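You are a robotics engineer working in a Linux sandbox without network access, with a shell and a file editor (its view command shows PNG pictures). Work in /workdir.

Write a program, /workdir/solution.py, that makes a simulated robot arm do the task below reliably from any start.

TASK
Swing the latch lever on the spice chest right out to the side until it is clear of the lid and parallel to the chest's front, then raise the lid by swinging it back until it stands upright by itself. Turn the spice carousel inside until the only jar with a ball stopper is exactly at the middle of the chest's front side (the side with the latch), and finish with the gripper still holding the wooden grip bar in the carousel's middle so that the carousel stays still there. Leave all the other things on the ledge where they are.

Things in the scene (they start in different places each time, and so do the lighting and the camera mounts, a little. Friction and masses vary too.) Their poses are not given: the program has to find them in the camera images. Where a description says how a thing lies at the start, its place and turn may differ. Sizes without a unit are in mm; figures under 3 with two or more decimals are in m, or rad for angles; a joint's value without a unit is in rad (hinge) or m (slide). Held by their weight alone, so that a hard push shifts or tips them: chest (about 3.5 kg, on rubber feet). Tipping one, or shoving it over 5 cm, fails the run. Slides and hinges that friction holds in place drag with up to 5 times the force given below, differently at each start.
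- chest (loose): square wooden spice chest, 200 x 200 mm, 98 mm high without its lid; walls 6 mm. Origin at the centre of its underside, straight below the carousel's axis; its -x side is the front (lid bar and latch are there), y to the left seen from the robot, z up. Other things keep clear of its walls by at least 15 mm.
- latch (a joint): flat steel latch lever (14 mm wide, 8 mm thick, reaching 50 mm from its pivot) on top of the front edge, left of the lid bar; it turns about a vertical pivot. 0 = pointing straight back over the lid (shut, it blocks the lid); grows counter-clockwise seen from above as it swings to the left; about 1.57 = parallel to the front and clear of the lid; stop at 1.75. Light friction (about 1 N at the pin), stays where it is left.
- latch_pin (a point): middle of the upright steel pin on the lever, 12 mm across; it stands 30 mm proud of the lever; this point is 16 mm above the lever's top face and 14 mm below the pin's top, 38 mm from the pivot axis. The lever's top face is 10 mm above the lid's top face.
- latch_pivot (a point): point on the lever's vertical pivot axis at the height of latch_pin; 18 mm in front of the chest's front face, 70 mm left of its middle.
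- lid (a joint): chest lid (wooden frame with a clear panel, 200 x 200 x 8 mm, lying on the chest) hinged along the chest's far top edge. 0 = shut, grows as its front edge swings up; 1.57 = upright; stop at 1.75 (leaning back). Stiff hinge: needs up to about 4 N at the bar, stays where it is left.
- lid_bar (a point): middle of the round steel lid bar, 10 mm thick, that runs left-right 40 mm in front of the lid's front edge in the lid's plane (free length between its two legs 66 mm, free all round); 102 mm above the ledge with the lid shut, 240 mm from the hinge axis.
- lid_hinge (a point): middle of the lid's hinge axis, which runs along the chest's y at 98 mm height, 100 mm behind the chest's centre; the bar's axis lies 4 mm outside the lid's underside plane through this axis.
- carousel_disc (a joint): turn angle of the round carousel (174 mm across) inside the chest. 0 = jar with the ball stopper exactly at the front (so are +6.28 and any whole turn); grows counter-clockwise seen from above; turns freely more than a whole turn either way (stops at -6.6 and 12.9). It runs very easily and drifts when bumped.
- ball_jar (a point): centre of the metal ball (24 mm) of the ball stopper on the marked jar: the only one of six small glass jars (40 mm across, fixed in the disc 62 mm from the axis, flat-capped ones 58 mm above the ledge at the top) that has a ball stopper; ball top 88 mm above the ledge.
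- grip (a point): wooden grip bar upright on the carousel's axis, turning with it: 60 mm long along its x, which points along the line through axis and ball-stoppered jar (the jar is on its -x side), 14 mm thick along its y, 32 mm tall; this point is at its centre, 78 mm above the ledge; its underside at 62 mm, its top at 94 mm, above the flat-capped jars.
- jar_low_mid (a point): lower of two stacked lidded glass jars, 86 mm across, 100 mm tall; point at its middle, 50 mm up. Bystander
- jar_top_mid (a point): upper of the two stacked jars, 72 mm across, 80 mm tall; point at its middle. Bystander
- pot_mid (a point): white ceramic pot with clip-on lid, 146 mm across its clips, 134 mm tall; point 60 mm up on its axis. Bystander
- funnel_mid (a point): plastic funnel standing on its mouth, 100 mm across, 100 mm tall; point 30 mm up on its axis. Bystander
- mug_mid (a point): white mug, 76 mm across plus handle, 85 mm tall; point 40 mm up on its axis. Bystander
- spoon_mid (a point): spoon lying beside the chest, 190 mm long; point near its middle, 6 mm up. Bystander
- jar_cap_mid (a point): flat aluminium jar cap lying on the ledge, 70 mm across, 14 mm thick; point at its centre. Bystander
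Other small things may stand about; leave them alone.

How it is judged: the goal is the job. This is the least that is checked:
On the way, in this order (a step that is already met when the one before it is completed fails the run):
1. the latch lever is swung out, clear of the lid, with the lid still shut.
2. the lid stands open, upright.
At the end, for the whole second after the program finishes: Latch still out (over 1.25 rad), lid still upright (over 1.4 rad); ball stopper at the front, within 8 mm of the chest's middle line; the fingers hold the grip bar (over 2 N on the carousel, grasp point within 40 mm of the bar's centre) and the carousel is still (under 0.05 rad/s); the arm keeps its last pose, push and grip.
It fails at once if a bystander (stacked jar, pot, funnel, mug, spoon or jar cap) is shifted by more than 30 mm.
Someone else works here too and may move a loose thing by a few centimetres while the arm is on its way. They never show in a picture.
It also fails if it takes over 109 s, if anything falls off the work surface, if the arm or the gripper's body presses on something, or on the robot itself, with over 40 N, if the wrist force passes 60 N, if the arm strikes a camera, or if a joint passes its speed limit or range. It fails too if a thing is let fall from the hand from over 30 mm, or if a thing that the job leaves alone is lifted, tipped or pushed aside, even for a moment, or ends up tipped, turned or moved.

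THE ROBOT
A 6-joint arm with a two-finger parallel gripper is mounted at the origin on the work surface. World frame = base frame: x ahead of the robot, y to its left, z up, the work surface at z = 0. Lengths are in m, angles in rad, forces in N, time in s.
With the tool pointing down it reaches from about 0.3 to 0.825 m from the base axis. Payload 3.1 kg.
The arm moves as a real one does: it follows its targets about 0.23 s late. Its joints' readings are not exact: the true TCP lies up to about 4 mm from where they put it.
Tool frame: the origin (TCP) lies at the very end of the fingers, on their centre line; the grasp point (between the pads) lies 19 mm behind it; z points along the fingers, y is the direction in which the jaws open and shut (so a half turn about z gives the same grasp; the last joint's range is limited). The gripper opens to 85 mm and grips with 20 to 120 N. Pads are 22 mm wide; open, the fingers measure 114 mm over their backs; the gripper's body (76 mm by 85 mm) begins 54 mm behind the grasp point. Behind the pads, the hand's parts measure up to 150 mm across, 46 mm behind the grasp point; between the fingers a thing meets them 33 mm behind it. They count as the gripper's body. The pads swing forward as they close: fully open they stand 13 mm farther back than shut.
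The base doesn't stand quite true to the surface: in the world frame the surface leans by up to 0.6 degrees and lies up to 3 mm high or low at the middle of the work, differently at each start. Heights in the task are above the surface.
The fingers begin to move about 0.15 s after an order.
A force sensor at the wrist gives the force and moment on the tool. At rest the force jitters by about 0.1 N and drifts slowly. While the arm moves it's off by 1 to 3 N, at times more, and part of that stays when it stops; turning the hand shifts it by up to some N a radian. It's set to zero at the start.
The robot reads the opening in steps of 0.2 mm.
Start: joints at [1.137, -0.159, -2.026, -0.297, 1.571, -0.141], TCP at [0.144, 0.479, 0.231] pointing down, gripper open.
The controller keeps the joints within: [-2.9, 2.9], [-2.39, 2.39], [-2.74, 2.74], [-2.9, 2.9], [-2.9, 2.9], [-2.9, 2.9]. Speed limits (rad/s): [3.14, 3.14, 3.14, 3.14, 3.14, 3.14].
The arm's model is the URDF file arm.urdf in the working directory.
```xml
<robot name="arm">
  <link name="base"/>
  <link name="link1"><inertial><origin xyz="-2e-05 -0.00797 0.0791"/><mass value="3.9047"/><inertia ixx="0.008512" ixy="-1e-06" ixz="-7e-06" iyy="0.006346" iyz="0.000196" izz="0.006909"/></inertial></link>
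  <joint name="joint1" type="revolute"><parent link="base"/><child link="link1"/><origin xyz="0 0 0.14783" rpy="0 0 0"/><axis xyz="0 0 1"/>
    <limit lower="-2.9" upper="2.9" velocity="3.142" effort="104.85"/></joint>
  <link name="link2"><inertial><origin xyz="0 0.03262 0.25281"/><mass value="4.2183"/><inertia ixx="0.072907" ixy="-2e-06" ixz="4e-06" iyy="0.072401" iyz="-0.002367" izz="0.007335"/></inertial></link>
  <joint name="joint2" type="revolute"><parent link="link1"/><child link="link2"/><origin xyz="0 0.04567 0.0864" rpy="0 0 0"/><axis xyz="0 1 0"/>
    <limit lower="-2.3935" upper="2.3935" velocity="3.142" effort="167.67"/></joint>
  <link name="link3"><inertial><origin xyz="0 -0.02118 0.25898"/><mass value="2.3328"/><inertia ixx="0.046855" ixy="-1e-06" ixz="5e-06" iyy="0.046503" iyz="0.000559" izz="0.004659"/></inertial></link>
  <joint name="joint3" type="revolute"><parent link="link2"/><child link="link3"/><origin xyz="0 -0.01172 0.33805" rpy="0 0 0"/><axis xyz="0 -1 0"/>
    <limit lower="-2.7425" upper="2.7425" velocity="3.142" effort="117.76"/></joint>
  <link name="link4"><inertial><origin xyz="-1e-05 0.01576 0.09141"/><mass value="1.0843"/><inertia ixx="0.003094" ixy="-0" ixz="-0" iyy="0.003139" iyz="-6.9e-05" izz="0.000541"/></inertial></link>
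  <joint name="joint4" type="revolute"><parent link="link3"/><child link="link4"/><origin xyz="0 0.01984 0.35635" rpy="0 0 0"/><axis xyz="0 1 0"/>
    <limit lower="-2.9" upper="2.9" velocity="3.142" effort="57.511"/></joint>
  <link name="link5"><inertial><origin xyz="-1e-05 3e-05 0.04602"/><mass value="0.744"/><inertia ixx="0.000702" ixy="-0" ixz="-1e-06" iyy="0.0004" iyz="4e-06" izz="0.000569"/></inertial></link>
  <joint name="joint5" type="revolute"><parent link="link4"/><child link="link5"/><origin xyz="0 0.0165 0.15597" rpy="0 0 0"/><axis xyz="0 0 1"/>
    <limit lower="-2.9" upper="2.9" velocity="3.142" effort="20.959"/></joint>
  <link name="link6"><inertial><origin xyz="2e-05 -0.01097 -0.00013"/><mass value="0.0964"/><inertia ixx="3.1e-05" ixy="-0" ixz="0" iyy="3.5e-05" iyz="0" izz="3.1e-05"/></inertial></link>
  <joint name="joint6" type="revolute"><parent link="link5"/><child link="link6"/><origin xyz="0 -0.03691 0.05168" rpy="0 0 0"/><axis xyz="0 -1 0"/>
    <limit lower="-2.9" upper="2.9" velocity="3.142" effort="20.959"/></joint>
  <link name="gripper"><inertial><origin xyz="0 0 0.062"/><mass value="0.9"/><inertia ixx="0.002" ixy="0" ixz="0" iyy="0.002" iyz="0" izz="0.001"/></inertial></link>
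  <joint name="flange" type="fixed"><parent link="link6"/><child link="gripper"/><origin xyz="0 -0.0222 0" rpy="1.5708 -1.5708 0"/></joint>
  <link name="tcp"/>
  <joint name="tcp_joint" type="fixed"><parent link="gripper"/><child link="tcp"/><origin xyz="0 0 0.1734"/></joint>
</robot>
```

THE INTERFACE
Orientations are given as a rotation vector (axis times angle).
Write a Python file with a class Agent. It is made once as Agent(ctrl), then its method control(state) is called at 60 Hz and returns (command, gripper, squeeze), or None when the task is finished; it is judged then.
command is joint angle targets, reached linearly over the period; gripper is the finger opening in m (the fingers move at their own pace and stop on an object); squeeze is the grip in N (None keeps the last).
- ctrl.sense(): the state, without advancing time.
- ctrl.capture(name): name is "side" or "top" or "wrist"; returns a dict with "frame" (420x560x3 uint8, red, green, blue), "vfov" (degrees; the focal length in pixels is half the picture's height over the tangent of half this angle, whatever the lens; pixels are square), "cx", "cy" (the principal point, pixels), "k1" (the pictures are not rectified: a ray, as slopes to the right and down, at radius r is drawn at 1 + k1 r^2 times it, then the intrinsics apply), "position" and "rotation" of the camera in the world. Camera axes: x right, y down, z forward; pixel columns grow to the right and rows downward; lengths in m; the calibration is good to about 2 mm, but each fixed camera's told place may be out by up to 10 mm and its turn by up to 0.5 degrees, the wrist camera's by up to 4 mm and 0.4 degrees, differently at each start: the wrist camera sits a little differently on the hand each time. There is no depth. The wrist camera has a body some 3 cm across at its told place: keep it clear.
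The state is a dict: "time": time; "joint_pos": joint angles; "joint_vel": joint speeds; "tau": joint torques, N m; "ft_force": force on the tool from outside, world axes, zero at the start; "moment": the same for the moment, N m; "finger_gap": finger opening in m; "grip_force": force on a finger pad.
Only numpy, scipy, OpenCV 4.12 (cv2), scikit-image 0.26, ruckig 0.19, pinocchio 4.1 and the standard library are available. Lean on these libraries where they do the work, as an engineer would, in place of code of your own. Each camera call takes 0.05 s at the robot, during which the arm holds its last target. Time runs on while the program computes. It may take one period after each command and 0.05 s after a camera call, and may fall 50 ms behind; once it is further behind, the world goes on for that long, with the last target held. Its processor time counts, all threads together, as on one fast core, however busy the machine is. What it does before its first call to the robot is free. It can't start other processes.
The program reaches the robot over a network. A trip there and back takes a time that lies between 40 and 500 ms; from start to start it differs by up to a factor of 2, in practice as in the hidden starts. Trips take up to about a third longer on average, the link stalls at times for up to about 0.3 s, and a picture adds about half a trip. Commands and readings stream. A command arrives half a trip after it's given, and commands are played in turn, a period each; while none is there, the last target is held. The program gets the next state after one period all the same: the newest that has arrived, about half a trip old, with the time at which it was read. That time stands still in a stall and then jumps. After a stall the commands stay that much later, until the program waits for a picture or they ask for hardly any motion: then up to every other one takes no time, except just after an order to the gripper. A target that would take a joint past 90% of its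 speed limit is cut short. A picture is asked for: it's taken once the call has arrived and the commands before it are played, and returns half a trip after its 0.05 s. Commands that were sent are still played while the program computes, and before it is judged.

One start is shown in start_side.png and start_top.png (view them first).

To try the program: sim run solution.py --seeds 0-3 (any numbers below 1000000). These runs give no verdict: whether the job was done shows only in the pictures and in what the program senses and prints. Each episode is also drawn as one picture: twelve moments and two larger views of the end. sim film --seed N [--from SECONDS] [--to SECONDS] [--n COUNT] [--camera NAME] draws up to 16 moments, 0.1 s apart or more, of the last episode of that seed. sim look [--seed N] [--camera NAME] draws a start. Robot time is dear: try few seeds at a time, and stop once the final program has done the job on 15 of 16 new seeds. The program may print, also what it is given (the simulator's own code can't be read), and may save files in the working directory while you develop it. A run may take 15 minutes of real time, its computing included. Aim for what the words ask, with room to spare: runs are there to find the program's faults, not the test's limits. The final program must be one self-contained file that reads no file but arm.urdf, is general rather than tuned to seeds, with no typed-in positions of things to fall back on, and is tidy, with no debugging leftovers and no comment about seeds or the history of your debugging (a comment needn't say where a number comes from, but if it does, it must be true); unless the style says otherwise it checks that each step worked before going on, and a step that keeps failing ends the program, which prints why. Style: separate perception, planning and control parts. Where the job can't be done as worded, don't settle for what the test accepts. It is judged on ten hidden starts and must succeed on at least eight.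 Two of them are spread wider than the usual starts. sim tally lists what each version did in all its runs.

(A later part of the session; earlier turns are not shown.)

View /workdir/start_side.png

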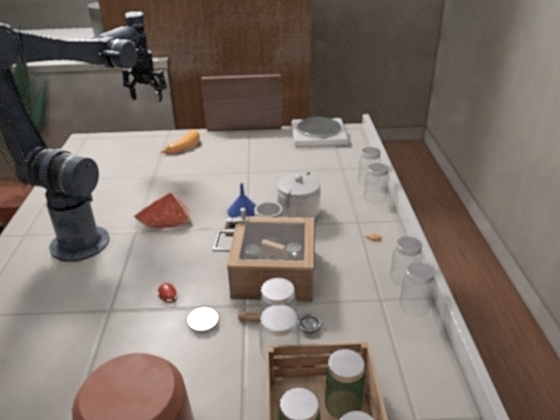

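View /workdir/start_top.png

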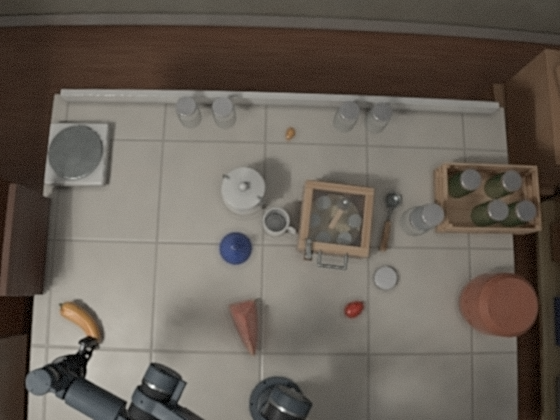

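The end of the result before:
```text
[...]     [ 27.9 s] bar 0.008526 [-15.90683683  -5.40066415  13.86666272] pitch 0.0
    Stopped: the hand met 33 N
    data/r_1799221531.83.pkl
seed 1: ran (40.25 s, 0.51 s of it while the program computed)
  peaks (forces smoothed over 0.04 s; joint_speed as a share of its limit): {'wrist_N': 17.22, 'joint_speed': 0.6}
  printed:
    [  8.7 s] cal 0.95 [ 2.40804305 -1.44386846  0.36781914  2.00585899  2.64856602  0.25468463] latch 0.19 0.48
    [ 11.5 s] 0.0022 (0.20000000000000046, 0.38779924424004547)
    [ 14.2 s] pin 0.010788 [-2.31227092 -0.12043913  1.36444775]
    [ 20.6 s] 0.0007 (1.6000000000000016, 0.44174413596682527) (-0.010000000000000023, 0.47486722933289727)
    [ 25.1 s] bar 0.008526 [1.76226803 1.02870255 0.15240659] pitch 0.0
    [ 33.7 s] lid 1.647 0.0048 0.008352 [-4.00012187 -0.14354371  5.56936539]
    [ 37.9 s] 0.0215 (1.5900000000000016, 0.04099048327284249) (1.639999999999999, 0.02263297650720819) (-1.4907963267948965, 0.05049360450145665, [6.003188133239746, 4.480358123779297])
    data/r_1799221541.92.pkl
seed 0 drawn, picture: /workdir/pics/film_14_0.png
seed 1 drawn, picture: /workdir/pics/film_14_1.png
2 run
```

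```bash
cd /workdir; cat > dev/show.py <<'E'
import sys,pickle,cv2,numpy as np
np.set_printoptions(precision=1,suppress=True,linewidth=170)
sh,log,ch,m=pickle.load(open(sys.argv[1],'rb'))
ims=[s['frame'][...,::-1].copy() for s in sh][int(sys.argv[2]):]
for i,s in zip(ims,sh[int(sys.argv[2]):]): cv2.putText(i,f"{s['st']['time']:.1f}",(5,20),0,0.6,(0,255,255),2)
while len(ims)%3: ims.append(ims[0]*0)
cv2.imwrite(sys.argv[3],np.vstack([np.hstack(ims[i:i+3]) for i in range(0,len(ims),3)]))
E
cat > dev/forces.py <<'E'
import sys,pickle
exec(open('solution.py').read())
np.set_printoptions(precision=1,suppress=True,linewidth=170)
sh,log,ch,m=pickle.load(open(sys.argv[1],'rb')); c=Chest(*ch); k=Kinematics()
for st,q,p,o in log[::int(sys.argv[4])]:
    if float(sys.argv[2])<=st['time']<=float(sys.argv[3]):
        P=k.pose(st['joint_pos'])
        print(f"{st['time']:.2f}",c.to_local(p[:3])*1e3,c.to_local(P[:3])*1e3,f"yaw {wrap(P[5]-c.yaw):.2f} F",st['ft_force']@c.rotation,'M',st['moment']@c.rotation*10,f"gap {st['finger_gap']*1e3:.1f} {st['grip_force']:.0f}")
E
python3 dev/show.py data/r_1799221531.83.pkl 3 pics/m.png;python3 dev/show.py data/r_1799221541.92.pkl 4 pics/m2.png; python3 dev/forces.py data/r_1799221531.83.pkl 12 33 15; echo; python3 dev/forces.py data/r_1799221541.92.pkl 12 36 20
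```

View /workdir/pics/m.png

View /workdir/pics/m2.png

```text
12.42 [-80.2  74.3 177. ] [-80.2  74.3 177. ] yaw 0.11 F [ 2.7 -2.2 -0.3] M [-0.9 -0.9 -0.3] gap 45.1 0
12.67 [-80.2  74.3 171.4] [-80.2  74.3 177. ] yaw 0.11 F [ 2.7 -2.3 -0.1] M [-0.9 -0.9 -0.3] gap 45.1 0
12.90 [-80.2  74.3 154.7] [-80.1  74.4 176.9] yaw 0.11 F [ 3.  -2.1  0.2] M [-0.9 -1.  -0.4] gap 45.1 0
13.16 [-80.2  74.2 136.1] [-79.9  74.4 170.5] yaw 0.11 F [ 3.  -2.3  0.4] M [-0.9 -0.9 -0.3] gap 45.1 0
13.43 [-80.2  74.2 127.4] [-80.2  74.2 151. ] yaw 0.11 F [ 2.7 -1.8  0.2] M [-0.8 -0.8 -0.3] gap 45.1 0
13.65 [-80.2  74.2 127. ] [-80.2  74.2 136.5] yaw 0.11 F [ 2.5 -2.6 -0.5] M [-1.1 -0.9 -0.2] gap 45.1 0
13.92 [-80.2  74.2 127. ] [-80.2  74.1 128.5] yaw 0.11 F [ 2.4 -2.4  0.1] M [-0.9 -0.8 -0.3] gap 45.1 0
14.17 [-80.2  74.2 127. ] [-80.2  74.2 127.3] yaw 0.11 F [ 2.5 -2.   0.3] M [-0.9 -0.9 -0.3] gap 45.1 0
14.43 [-80.2  74.2 127. ] [-80.2  74.1 127.1] yaw 0.11 F [ 2.5 -2.3  0.1] M [-0.9 -0.8 -0.2] gap 45.1 0
14.67 [-80.2  74.2 127. ] [-80.2  74.1 127. ] yaw 0.11 F [ 2.6 -2.4  0.2] M [-0.9 -0.9 -0.3] gap 26.8 0
14.91 [-80.2  74.2 127. ] [-80.3  74.7 127.1] yaw 0.11 F [3.6 0.2 0.6] M [ 4.  -2.3 -0.6] gap 10.8 23
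15.16 [-80.2  74.2 127. ] [-80.3  74.7 127.1] yaw 0.11 F [3.3 1.2 0.1] M [ 5.7 -1.9 -0.5] gap 10.8 23
15.39 [-80.2  74.2 127. ] [-79.9  73.3 127. ] yaw 0.11 F [ 2.  -2.  -0.4] M [ 0.3  0.1 -0.2] gap 15.0 0
15.67 [-80.3  74.9 127. ] [-80.   73.7 127. ] yaw 0.11 F [ 2.9 -2.4 -0.2] M [-1.  -0.9 -0.3] gap 15.0 0
15.92 [-80.8  77.5 127. ] [-80.   73.6 127. ] yaw 0.11 F [ 2.8 -2.2 -0.1] M [-0.9 -0.9 -0.3] gap 15.0 0
16.16 [-82.2  82.6 127. ] [-80.1  73.6 126.4] yaw 0.14 F [ 2.7 -2.2 -0.1] M [-0.8 -0.8 -0.2] gap 15.0 0
16.40 [-85.4  89.5 127. ] [-81.6  75.9 125.1] yaw 0.21 F [ 2.2 -2.6  0. ] M [-0.9 -0.9 -0.3] gap 15.0 0
16.68 [-90.9  96.6 127. ] [-82.   75.5 123.6] yaw 0.36 F [ 2.5 -1.7  0.4] M [-0.8 -0.9 -0.2] gap 15.0 0
16.93 [-98.3 102.5 127. ] [-83.6  79.8 123.9] yaw 0.54 F [11.2 -4.8 -2.5] M [ -6.2 -16.2   0.3] gap 15.0 4
17.14 [-106.2  106.1  127. ] [-86.7  85.9 124.1] yaw 0.74 F [14.  -1.1 -3.5] M [ -1.6 -22.5   0.5] gap 15.0 4
17.42 [-112.9  107.7  127. ] [-93.   94.1 124.2] yaw 1.01 F [11.5  1.8 -5.3] M [  3.8 -19.8   0.5] gap 15.0 4
17.65 [-117.3  108.   127. ] [-100.6   98.4  124.1] yaw 1.22 F [ 9.9  4.1 -4.7] M [  7.  -17.1   0.5] gap 15.0 4
17.92 [-119.2  108.   127. ] [-108.7  102.4  124.2] yaw 1.41 F [ 7.4  4.8 -3.3] M [  8.1 -13.5   0.3] gap 15.0 3
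18.15 [-119.5  108.   127. ] [-113.7  104.   124.1] yaw 1.53 F [ 4.8  3.5 -2.6] M [  6.2 -10.1   0.2] gap 15.0 3
18.38 [-119.5  108.   127. ] [-116.1  104.5  124.1] yaw 1.58 F [ 4.4  3.6 -1.7] M [ 6.3 -9.2  0.2] gap 15.0 3
18.66 [-119.5  108.   127. ] [-116.9  104.6  124.2] yaw 1.60 F [ 4.3  3.6 -2.1] M [ 6.3 -8.9  0.1] gap 15.0 2
18.92 [-119.5  108.   127. ] [-117.   104.6  124.1] yaw 1.61 F [ 4.1  3.6 -2. ] M [ 6.3 -8.8  0.2] gap 15.0 2
19.17 [-119.5  108.   127. ] [-117.1  104.6  124.1] yaw 1.61 F [ 4.4  3.6 -2. ] M [ 6.3 -8.8  0.1] gap 15.0 2
19.41 [-119.5  108.   127. ] [-117.1  104.6  124.2] yaw 1.61 F [ 4.1  3.6 -1.9] M [ 6.3 -8.8  0.2] gap 15.0 2
20.02 [-119.5  108.   127. ] [-117.   104.6  124.1] yaw 1.61 F [ 4.2  3.6 -2. ] M [ 6.3 -8.8  0.1] gap 15.0 2
20.27 [-119.5  108.   127. ] [-117.1  104.6  124.1] yaw 1.61 F [ 4.2  3.5 -1.9] M [ 6.2 -8.9  0.1] gap 15.0 2
20.52 [-119.5  108.   127. ] [-118.   105.2  124.6] yaw 1.61 F [-0.7 -0.   0.1] M [-0.1  0.2 -0. ] gap 35.7 0
20.75 [-119.5  108.   144.3] [-119.   107.3  126.5] yaw 1.61 F [-0.8  0.2  0.1] M [-0.1  0.3 -0. ] gap 36.0 0
21.01 [-119.5  108.1  175.2] [-119.4  107.9  128.4] yaw 1.61 F [-0.6  0.6  0.3] M [ 0.1 -0.  -0. ] gap 36.0 0
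21.27 [-119.5  104.1  177.1] [-120.9  107.4  148.9] yaw 1.61 F [-0.4  0.3  0.1] M [-0.1  0.3 -0. ] gap 36.0 0
21.52 [-119.7   63.6  178.2] [-120.4  107.7  171. ] yaw 1.61 F [-0.9  0.2  0.1] M [-0.1  0.1 -0. ] gap 36.0 0
21.76 [-119.9   12.9  179.6] [-119.1   99.3  180.7] yaw 1.61 F [0.1 1.2 1.7] M [ 0.3 -0.2 -0. ] gap 36.0 0
21.99 [-120.   -0.  180.] [-118.6   56.6  180.8] yaw 1.59 F [-0.7  0.1  0.6] M [-0.1  0.2 -0. ] gap 36.0 0
22.15 [-120.   -0.  180.] [-118.3   27.1  181.9] yaw 1.58 F [-0.8  0.2 -0.3] M [-0.3  0.3 -0. ] gap 36.0 0
22.49 [-120.   -0.  180.] [-119.1    0.7  180.6] yaw 1.57 F [-0.8  0.2 -0.1] M [-0.1  0.3 -0. ] gap 36.0 0
23.26 [-120.4    0.   179. ] [-120.    0.  180.] yaw 1.57 F [-0.6  0.2 -0. ] M [-0.   0.2 -0.1] gap 36.0 0
23.49 [-131.     0.1  150.3] [-120.    0.  180.] yaw 1.57 F [-0.4  0.4  0. ] M [-0.1  0.2 -0. ] gap 36.0 0
23.77 [-139.9    0.1  126.2] [-123.    -0.8  173.3] yaw 1.57 F [-0.5  0.6  1.1] M [0.  0.1 0.1] gap 36.0 0
24.00 [-140.     0.1  126. ] [-131.7   -1.8  148. ] yaw 1.57 F [-1.  -0.2 -0. ] M [-0.2  0.4  0.1] gap 36.0 0
24.06 [-140.     0.1  126. ] [-134.1   -1.9  141.7] yaw 1.57 F [-1.1  0.2 -1. ] M [-0.1  0.4  0.1] gap 36.0 0
24.53 [-140.     0.1  126. ] [-139.7   -0.1  126.6] yaw 1.57 F [-0.9  0.1  0.3] M [-0.1  0.4  0. ] gap 36.0 0
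25.12 [-140.     0.1  125.4] [-140.     0.2  126. ] yaw 1.57 F [-1.1  0.2  0.3] M [ 0.   0.4 -0. ] gap 36.0 0
25.34 [-140.     0.1  118.8] [-140.     0.2  126. ] yaw 1.57 F [-1.1  0.4  0.3] M [0.  0.4 0.1] gap 36.0 0
25.61 [-140.     0.1  105.5] [-140.     0.2  124.3] yaw 1.57 F [-0.5  0.1  0.3] M [-0.1  0.2 -0.1] gap 36.0 0
25.78 [-140.     0.    91.3] [-139.9    0.2  120. ] yaw 1.57 F [-0.8  0.5  0.6] M [-0.1  0.4  0. ] gap 36.0 0
26.12 [-140.     0.    82.6] [-140.2    0.   105.8] yaw 1.57 F [-0.5 -0.2  0. ] M [-0.1  0.3 -0. ] gap 36.0 0
26.38 [-140.    0.   81.] [-139.9    0.1   96.5] yaw 1.57 F [-1.  -0.6  0. ] M [-0.2  0.4  0. ] gap 36.0 0
26.62 [-140.    0.   81.] [-140.     0.    86.4] yaw 1.57 F [-1.  -0.  -0.2] M [-0.2  0.3 -0. ] gap 36.0 0
26.88 [-140.    0.   81.] [-140.    0.   82.] yaw 1.57 F [-0.8 -0.1  0.1] M [-0.1  0.3  0.1] gap 36.0 0
27.12 [-140.    0.   81.] [-140.     0.1   81.2] yaw 1.57 F [-0.7  0.  -0.1] M [-0.1  0.2 -0. ] gap 36.0 0
27.36 [-140.    0.   81.] [-140.    0.   81.] yaw 1.57 F [-0.7  0.2 -0. ] M [-0.1  0.2 -0.1] gap 36.0 0
27.62 [-140.    0.   81.] [-140.    0.   81.] yaw 1.57 F [-0.5  0.2  0. ] M [ 0.   0.3 -0.1] gap 22.6 0
27.84 [-140.    0.   81.] [-141.     0.3   80.6] yaw 1.58 F [-17.5  -4.9  15.1] M [-7.8 30.4  0.6] gap 8.5 40
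28.13 [-141.     0.    81.1] [-141.1    0.3   80.6] yaw 1.58 F [-15.7  -6.3  13.9] M [-11.2  26.8   0.5] gap 8.5 40
28.37 [-142.2   -0.    81.7] [-141.1    0.4   80.6] yaw 1.58 F [-15.6  -6.5  13.8] M [-11.2  26.8   0.5] gap 8.5 40
28.42 [-143.3   -0.    83.3] [-141.1    0.4   80.6] yaw 1.58 F [-15.1  -6.1  14.2] M [-10.9  25.9   0.6] gap 8.5 40
28.86 [-143.4   -0.    86.4] [-141.3    0.2   80.7] yaw 1.58 F [-2.4 -1.2  8.4] M [-2.5  4.2  0.7] gap 8.5 39
29.13 [-143.    -0.    90.9] [-141.5    0.3   81.2] yaw 1.57 F [ 9.3  3.2 -5.6] M [  4.9 -16.4   1.5] gap 8.5 39
29.37 [-143.2    0.    83.2] [-141.5    0.2   83.5] yaw 1.57 F [13.6  4.1 -5.9] M [  6.5 -23.4   1.4] gap 8.5 39

12.06 [-81.1  77.  171.4] [-81.1  77.  177. ] yaw 0.19 F [-1.4 -0.1  0.2] M [-0.1  0.1 -0.1] gap 45.1 0
12.39 [-80.9  77.1 148. ] [-80.5  76.9 174.9] yaw 0.19 F [-1.3 -0.3  0.6] M [-0.1  0.1 -0.1] gap 45.1 0
12.72 [-80.7  77.2 128.9] [-80.7  77.1 152.2] yaw 0.19 F [-2.1 -0.2  0.7] M [-0.1  0.2  0.1] gap 45.1 0
13.04 [-80.7  77.2 127. ] [-80.8  77.2 132.2] yaw 0.19 F [-1.6  0.3  0.4] M [ 0.   0.1 -0. ] gap 45.1 0
13.38 [-80.7  77.2 127. ] [-80.6  77.1 127.5] yaw 0.19 F [-1.4  0.3  0.3] M [-0.1  0.   0.1] gap 45.1 0
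13.72 [-80.7  77.2 127. ] [-80.7  77.2 127.1] yaw 0.19 F [-1.6  0.2  0.2] M [-0.  0. -0.] gap 45.1 0
14.04 [-80.7  77.2 127. ] [-80.6  77.4 127. ] yaw 0.19 F [-2.4  0.3  1.6] M [0.4 2.2 0.1] gap 10.8 23
14.38 [-80.7  77.2 127. ] [-80.6  77.4 127.1] yaw 0.19 F [-2.4  0.7  1.3] M [0.8 2.  0. ] gap 10.8 23
14.72 [-80.7  77.3 127. ] [-80.7  77.3 127. ] yaw 0.19 F [-1.3  0.3  0.4] M [-0.   0.1  0. ] gap 15.0 0
15.05 [-81.3  80.  127. ] [-80.7  77.3 127. ] yaw 0.19 F [-1.5  0.4  0.2] M [-0.2  0.1 -0. ] gap 15.0 0
15.39 [-84.   86.9 127. ] [-81.6  78.6 126.1] yaw 0.25 F [-0.8 -0.4  0.6] M [-0.7 -0.7 -0. ] gap 15.0 0
15.72 [-90.4  96.2 127. ] [-83.2  83.3 125.1] yaw 0.42 F [ 1.1 -2.1  2.2] M [-4.2 -3.9  0.2] gap 15.0 1
16.05 [-100.4  103.7  127. ] [-88.   92.1 125.3] yaw 0.67 F [ 4.6 -0.8  0.8] M [-1.3 -9.7  0.2] gap 15.0 2
16.38 [-110.6  107.3  127. ] [-96.9 101.3 125.3] yaw 1.00 F [ 4.1 -0.3  1.8] M [-0.7 -6.8  0.1] gap 15.0 2
16.71 [-117.3  108.   127. ] [-107.   106.3  125.3] yaw 1.29 F [3.6 0.3 1.5] M [-0.4 -5.6 -0. ] gap 15.0 1
17.05 [-119.5  108.   127. ] [-115.   107.8  125.3] yaw 1.50 F [3.7 0.2 1.1] M [-1.1 -4.7 -0.2] gap 15.0 1
17.39 [-119.5  108.   127. ] [-118.9  107.9  125.6] yaw 1.60 F [ 3.6  0.  -3. ] M [-1.1 -4.1 -0.3] gap 15.0 1
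17.72 [-119.5  108.   127. ] [-119.4  108.2  126.9] yaw 1.61 F [ 3.3  0.7 -2.2] M [-1.  -3.4 -0.2] gap 15.0 1
18.31 [-119.5  108.   127. ] [-119.5  108.2  127.1] yaw 1.61 F [ 1.2  0.9 -0.2] M [ 0.1  0.  -0.1] gap 16.4 0
18.64 [-119.6  107.9  137.5] [-119.5  108.1  127.3] yaw 1.61 F [1.2 0.8 0.1] M [ 0.  -0.  -0.2] gap 36.0 0
18.98 [-119.9  107.8  176.4] [-123.1  108.3  131.4] yaw 1.61 F [ 1.   1.2 -1.1] M [-0.1  0.2 -0.3] gap 36.0 0
19.31 [-120.    89.9  177.5] [-121.3  107.9  167.1] yaw 1.61 F [1.5 0.7 0.1] M [-0.1 -0.1 -0.2] gap 36.0 0
19.64 [-120.    20.6  179.4] [-120.    98.   176.2] yaw 1.61 F [0.2 0.3 0.4] M [-0.5  0.  -0.1] gap 36.0 0
19.95 [-120.   -0.  180.] [-118.7   41.6  181.6] yaw 1.59 F [ 1.2  0.8 -0.2] M [-0.3  0.  -0.1] gap 36.0 0
20.30 [-120.   -0.  180.] [-120.5    0.9  180.9] yaw 1.57 F [ 0.9  0.4 -0.5] M [-0.4  0.1 -0.1] gap 36.0 0
21.03 [-120.4   -0.   179. ] [-119.9    0.1  180. ] yaw 1.57 F [1.  0.7 0.1] M [ 0.  -0.1 -0.1] gap 36.0 0
21.38 [-135.8   -0.1  138. ] [-119.9   -0.5  179.8] yaw 1.57 F [1.1 0.5 0.3] M [ 0.1 -0.2 -0.1] gap 36.0 0
21.71 [-140.4   -0.2  126. ] [-131.8   -0.7  146.7] yaw 1.57 F [0.9 1.  0.4] M [ 0.   0.1 -0.2] gap 36.0 0
22.04 [-140.4   -0.2  126. ] [-139.3   -0.4  128.1] yaw 1.57 F [ 1.4  0.7 -0.1] M [-0.1 -0.  -0.2] gap 36.0 0
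22.62 [-140.4   -0.2  125.9] [-140.3   -0.2  126.1] yaw 1.57 F [1.3 0.9 0.4] M [ 0.  -0.1 -0.2] gap 36.0 0
22.95 [-140.3   -0.2  118.8] [-140.3   -0.2  125.8] yaw 1.57 F [1.4 1.  0.6] M [ 0.1 -0.1 -0.1] gap 36.0 0
23.27 [-140.2   -0.1  100.5] [-140.3   -0.2  120.3] yaw 1.57 F [1.1 0.9 0.5] M [ 0.  -0.1 -0.1] gap 36.0 0
23.62 [-140.    -0.    84.6] [-140.1   -0.1  103.8] yaw 1.57 F [1.1 0.6 0.3] M [-0.  -0.  -0.1] gap 36.0 0
23.96 [-140.   -0.   81.] [-140.1   -0.    87.1] yaw 1.57 F [ 1.5  1.  -0.2] M [-0.  -0.1 -0.2] gap 36.0 0
24.28 [-140.   -0.   81.] [-140.     0.    81.6] yaw 1.57 F [1.1 0.9 0.4] M [ 0.1 -0.  -0.1] gap 36.0 0
24.61 [-140.   -0.   81.] [-140.    -0.    81.1] yaw 1.57 F [1.2 0.9 0.3] M [ 0.  -0.  -0.2] gap 36.0 0
24.93 [-140.   -0.   81.] [-139.9    0.    81.1] yaw 1.57 F [ 1.6  0.4 -0.4] M [-0.3  0.2 -0.3] gap 8.5 42
25.28 [-140.   -0.   81.] [-139.9    0.    81.1] yaw 1.57 F [2.3 0.5 0.1] M [-0.6 -1.4 -0.3] gap 8.5 39
25.62 [-140.     0.    81.9] [-139.9    0.    81.1] yaw 1.57 F [2.1 0.7 0.1] M [-0.6 -1.4 -0.4] gap 8.5 39
25.93 [-139.9   -0.    84.7] [-139.9    0.    81.1] yaw 1.57 F [2.3 0.6 0.1] M [-0.6 -1.4 -0.2] gap 8.5 39
26.29 [-138.8   -0.    90.3] [-140.7    0.7   81.7] yaw 1.57 F [14.  -3.8 -5.5] M [ -8.3 -22.2  -0.7] gap 8.5 39
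26.62 [-137.    -0.    99.2] [-141.4    1.3   84.9] yaw 1.57 F [11.4 -2.8 -5.9] M [ -6.7 -17.4  -0.8] gap 8.5 39
26.95 [-134.7   -0.   111.7] [-141.2    1.2   91.4] yaw 1.57 F [ 6.8 -0.5 -6.2] M [-3.3 -9.1 -0.8] gap 8.5 39
27.28 [-131.9    0.   127.7] [-140.4    1.   100. ] yaw 1.57 F [-8.7  1.8 -5.4] M [ 0.9 18.9 -0.7] gap 8.5 39
27.61 [-127.9   -0.   147.1] [-139.     0.8  112.1] yaw 1.57 F [-13.4   3.9  -3.8] M [ 5.  28.4 -0.5] gap 8.5 39
27.95 [-121.5   -0.   169.3] [-135.2    0.5  130.4] yaw 1.57 F [-14.1   3.6  -3.3] M [ 5.1 28.9 -0.4] gap 8.5 39
28.27 [-111.5   -0.   193.3] [-129.8    0.4  151. ] yaw 1.57 F [-15.    3.4  -1.7] M [ 5.7 30.7 -0.5] gap 8.5 39
28.62 [-97.8  -0.  218. ] [-120.9    0.2  175.4] yaw 1.57 F [-15.8   4.6   0.2] M [ 6.6 32.5 -0.5] gap 8.5 39
28.95 [-79.8   0.  241.7] [-107.3    0.2  203.2] yaw 1.57 F [  5.9  -0.  -10.5] M [-1.8 -5.3 -0.7] gap 8.5 39
29.27 [-57.   -0.  261.8] [-91.4   0.  227.4] yaw 1.57 F [  8.   -1.1 -13.9] M [-3.6 -9.  -0.4] gap 8.4 39
29.61 [-32.6  -0.  279.4] [-71.   -0.3 250.8] yaw 1.57 F [-2.2  1.6 -4.7] M [ 1.9 10.3 -0.5] gap 8.4 39
29.95 [ -7.5  -0.  294.2] [-46.3  -0.7 272.7] yaw 1.57 F [-10.4   2.9   5.1] M [ 4.4 24.6 -0.6] gap 8.4 40
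30.29 [ 17.6  -0.  305.6] [-20.6  -0.9 290.5] yaw 1.57 F [-7.9  2.   4.3] M [ 2.5 19.6 -0.5] gap 8.4 39
30.61 [ 41.6   0.  313.3] [  3.2  -1.1 303. ] yaw 1.57 F [-6.4  1.8  3.7] M [ 1.8 17.3 -0.6] gap 8.4 39
30.95 [ 63.4   0.  317.9] [ 28.4  -1.2 312.9] yaw 1.57 F [-5.5  1.2  2.1] M [ 1.5 15.4 -0.5] gap 8.4 39
31.28 [ 82.1  -0.  320.1] [ 51.4  -1.4 319.1] yaw 1.57 F [-5.3  1.2  2.6] M [ 1.4 15.6 -0.4] gap 8.4 39
31.62 [ 97.3   0.  320.8] [ 71.9  -1.5 322.8] yaw 1.57 F [-3.6  1.6  1.2] M [ 1.1 12.3 -0.4] gap 8.4 39
31.94 [108.7   0.  320.7] [ 88.5  -1.6 324.3] yaw 1.57 F [-4.7  1.7  2.5] M [ 1.1 14.5 -0.5] gap 8.4 39
32.28 [116.5   0.  320.3] [102.4  -1.6 324.8] yaw 1.57 F [-4.2  1.1  2.9] M [ 0.9 13.  -0.5] gap 8.4 39
32.62 [121.  -0. 320.] [112.4  -1.7 324.6] yaw 1.57 F [-4.1  1.1  5.1] M [ 0.9 12.7 -0.4] gap 8.4 39
32.96 [122.9   0.  320.2] [118.9  -1.7 324.1] yaw 1.57 F [-4.   1.2  7. ] M [ 0.7 13.6 -0.4] gap 8.4 40
33.27 [123.4  -0.  320.7] [122.   -1.7 324. ] yaw 1.57 F [-3.7  1.   6.5] M [ 0.5 12.  -0.5] gap 8.4 39
33.61 [123.4   0.  320.7] [123.   -1.7 323.9] yaw 1.57 F [-4.1  1.1  5.8] M [ 0.5 12.3 -0.4] gap 8.4 39
34.48 [123.4   0.  320.7] [123.2  -1.7 323.9] yaw 1.57 F [-3.9  1.1  5.2] M [ 0.6 12.4 -0.4] gap 8.4 39
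34.79 [123.3   0.  322.6] [123.7  -0.4 321.5] yaw 1.57 F [1.1 0.7 0.1] M [ 0.1 -0.  -0.1] gap 36.0 0
35.12 [123.    0.  362.8] [122.8   0.2 321.4] yaw 1.57 F [ 1.4  1.  -0.5] M [ 0.  -0.1 -0.2] gap 36.0 0
35.46 [115.1  -1.9 366.8] [123.4  -0.1 355. ] yaw 1.57 F [1.3 1.  1. ] M [-0.1 -0.  -0.1] gap 36.0 0
35.80 [ 44.9 -19.1 365.9] [116.5   0.7 362.3] yaw 1.57 F [ 1.6  1.1 -0.1] M [ 0.1 -0.2 -0. ] gap 36.0 0
```

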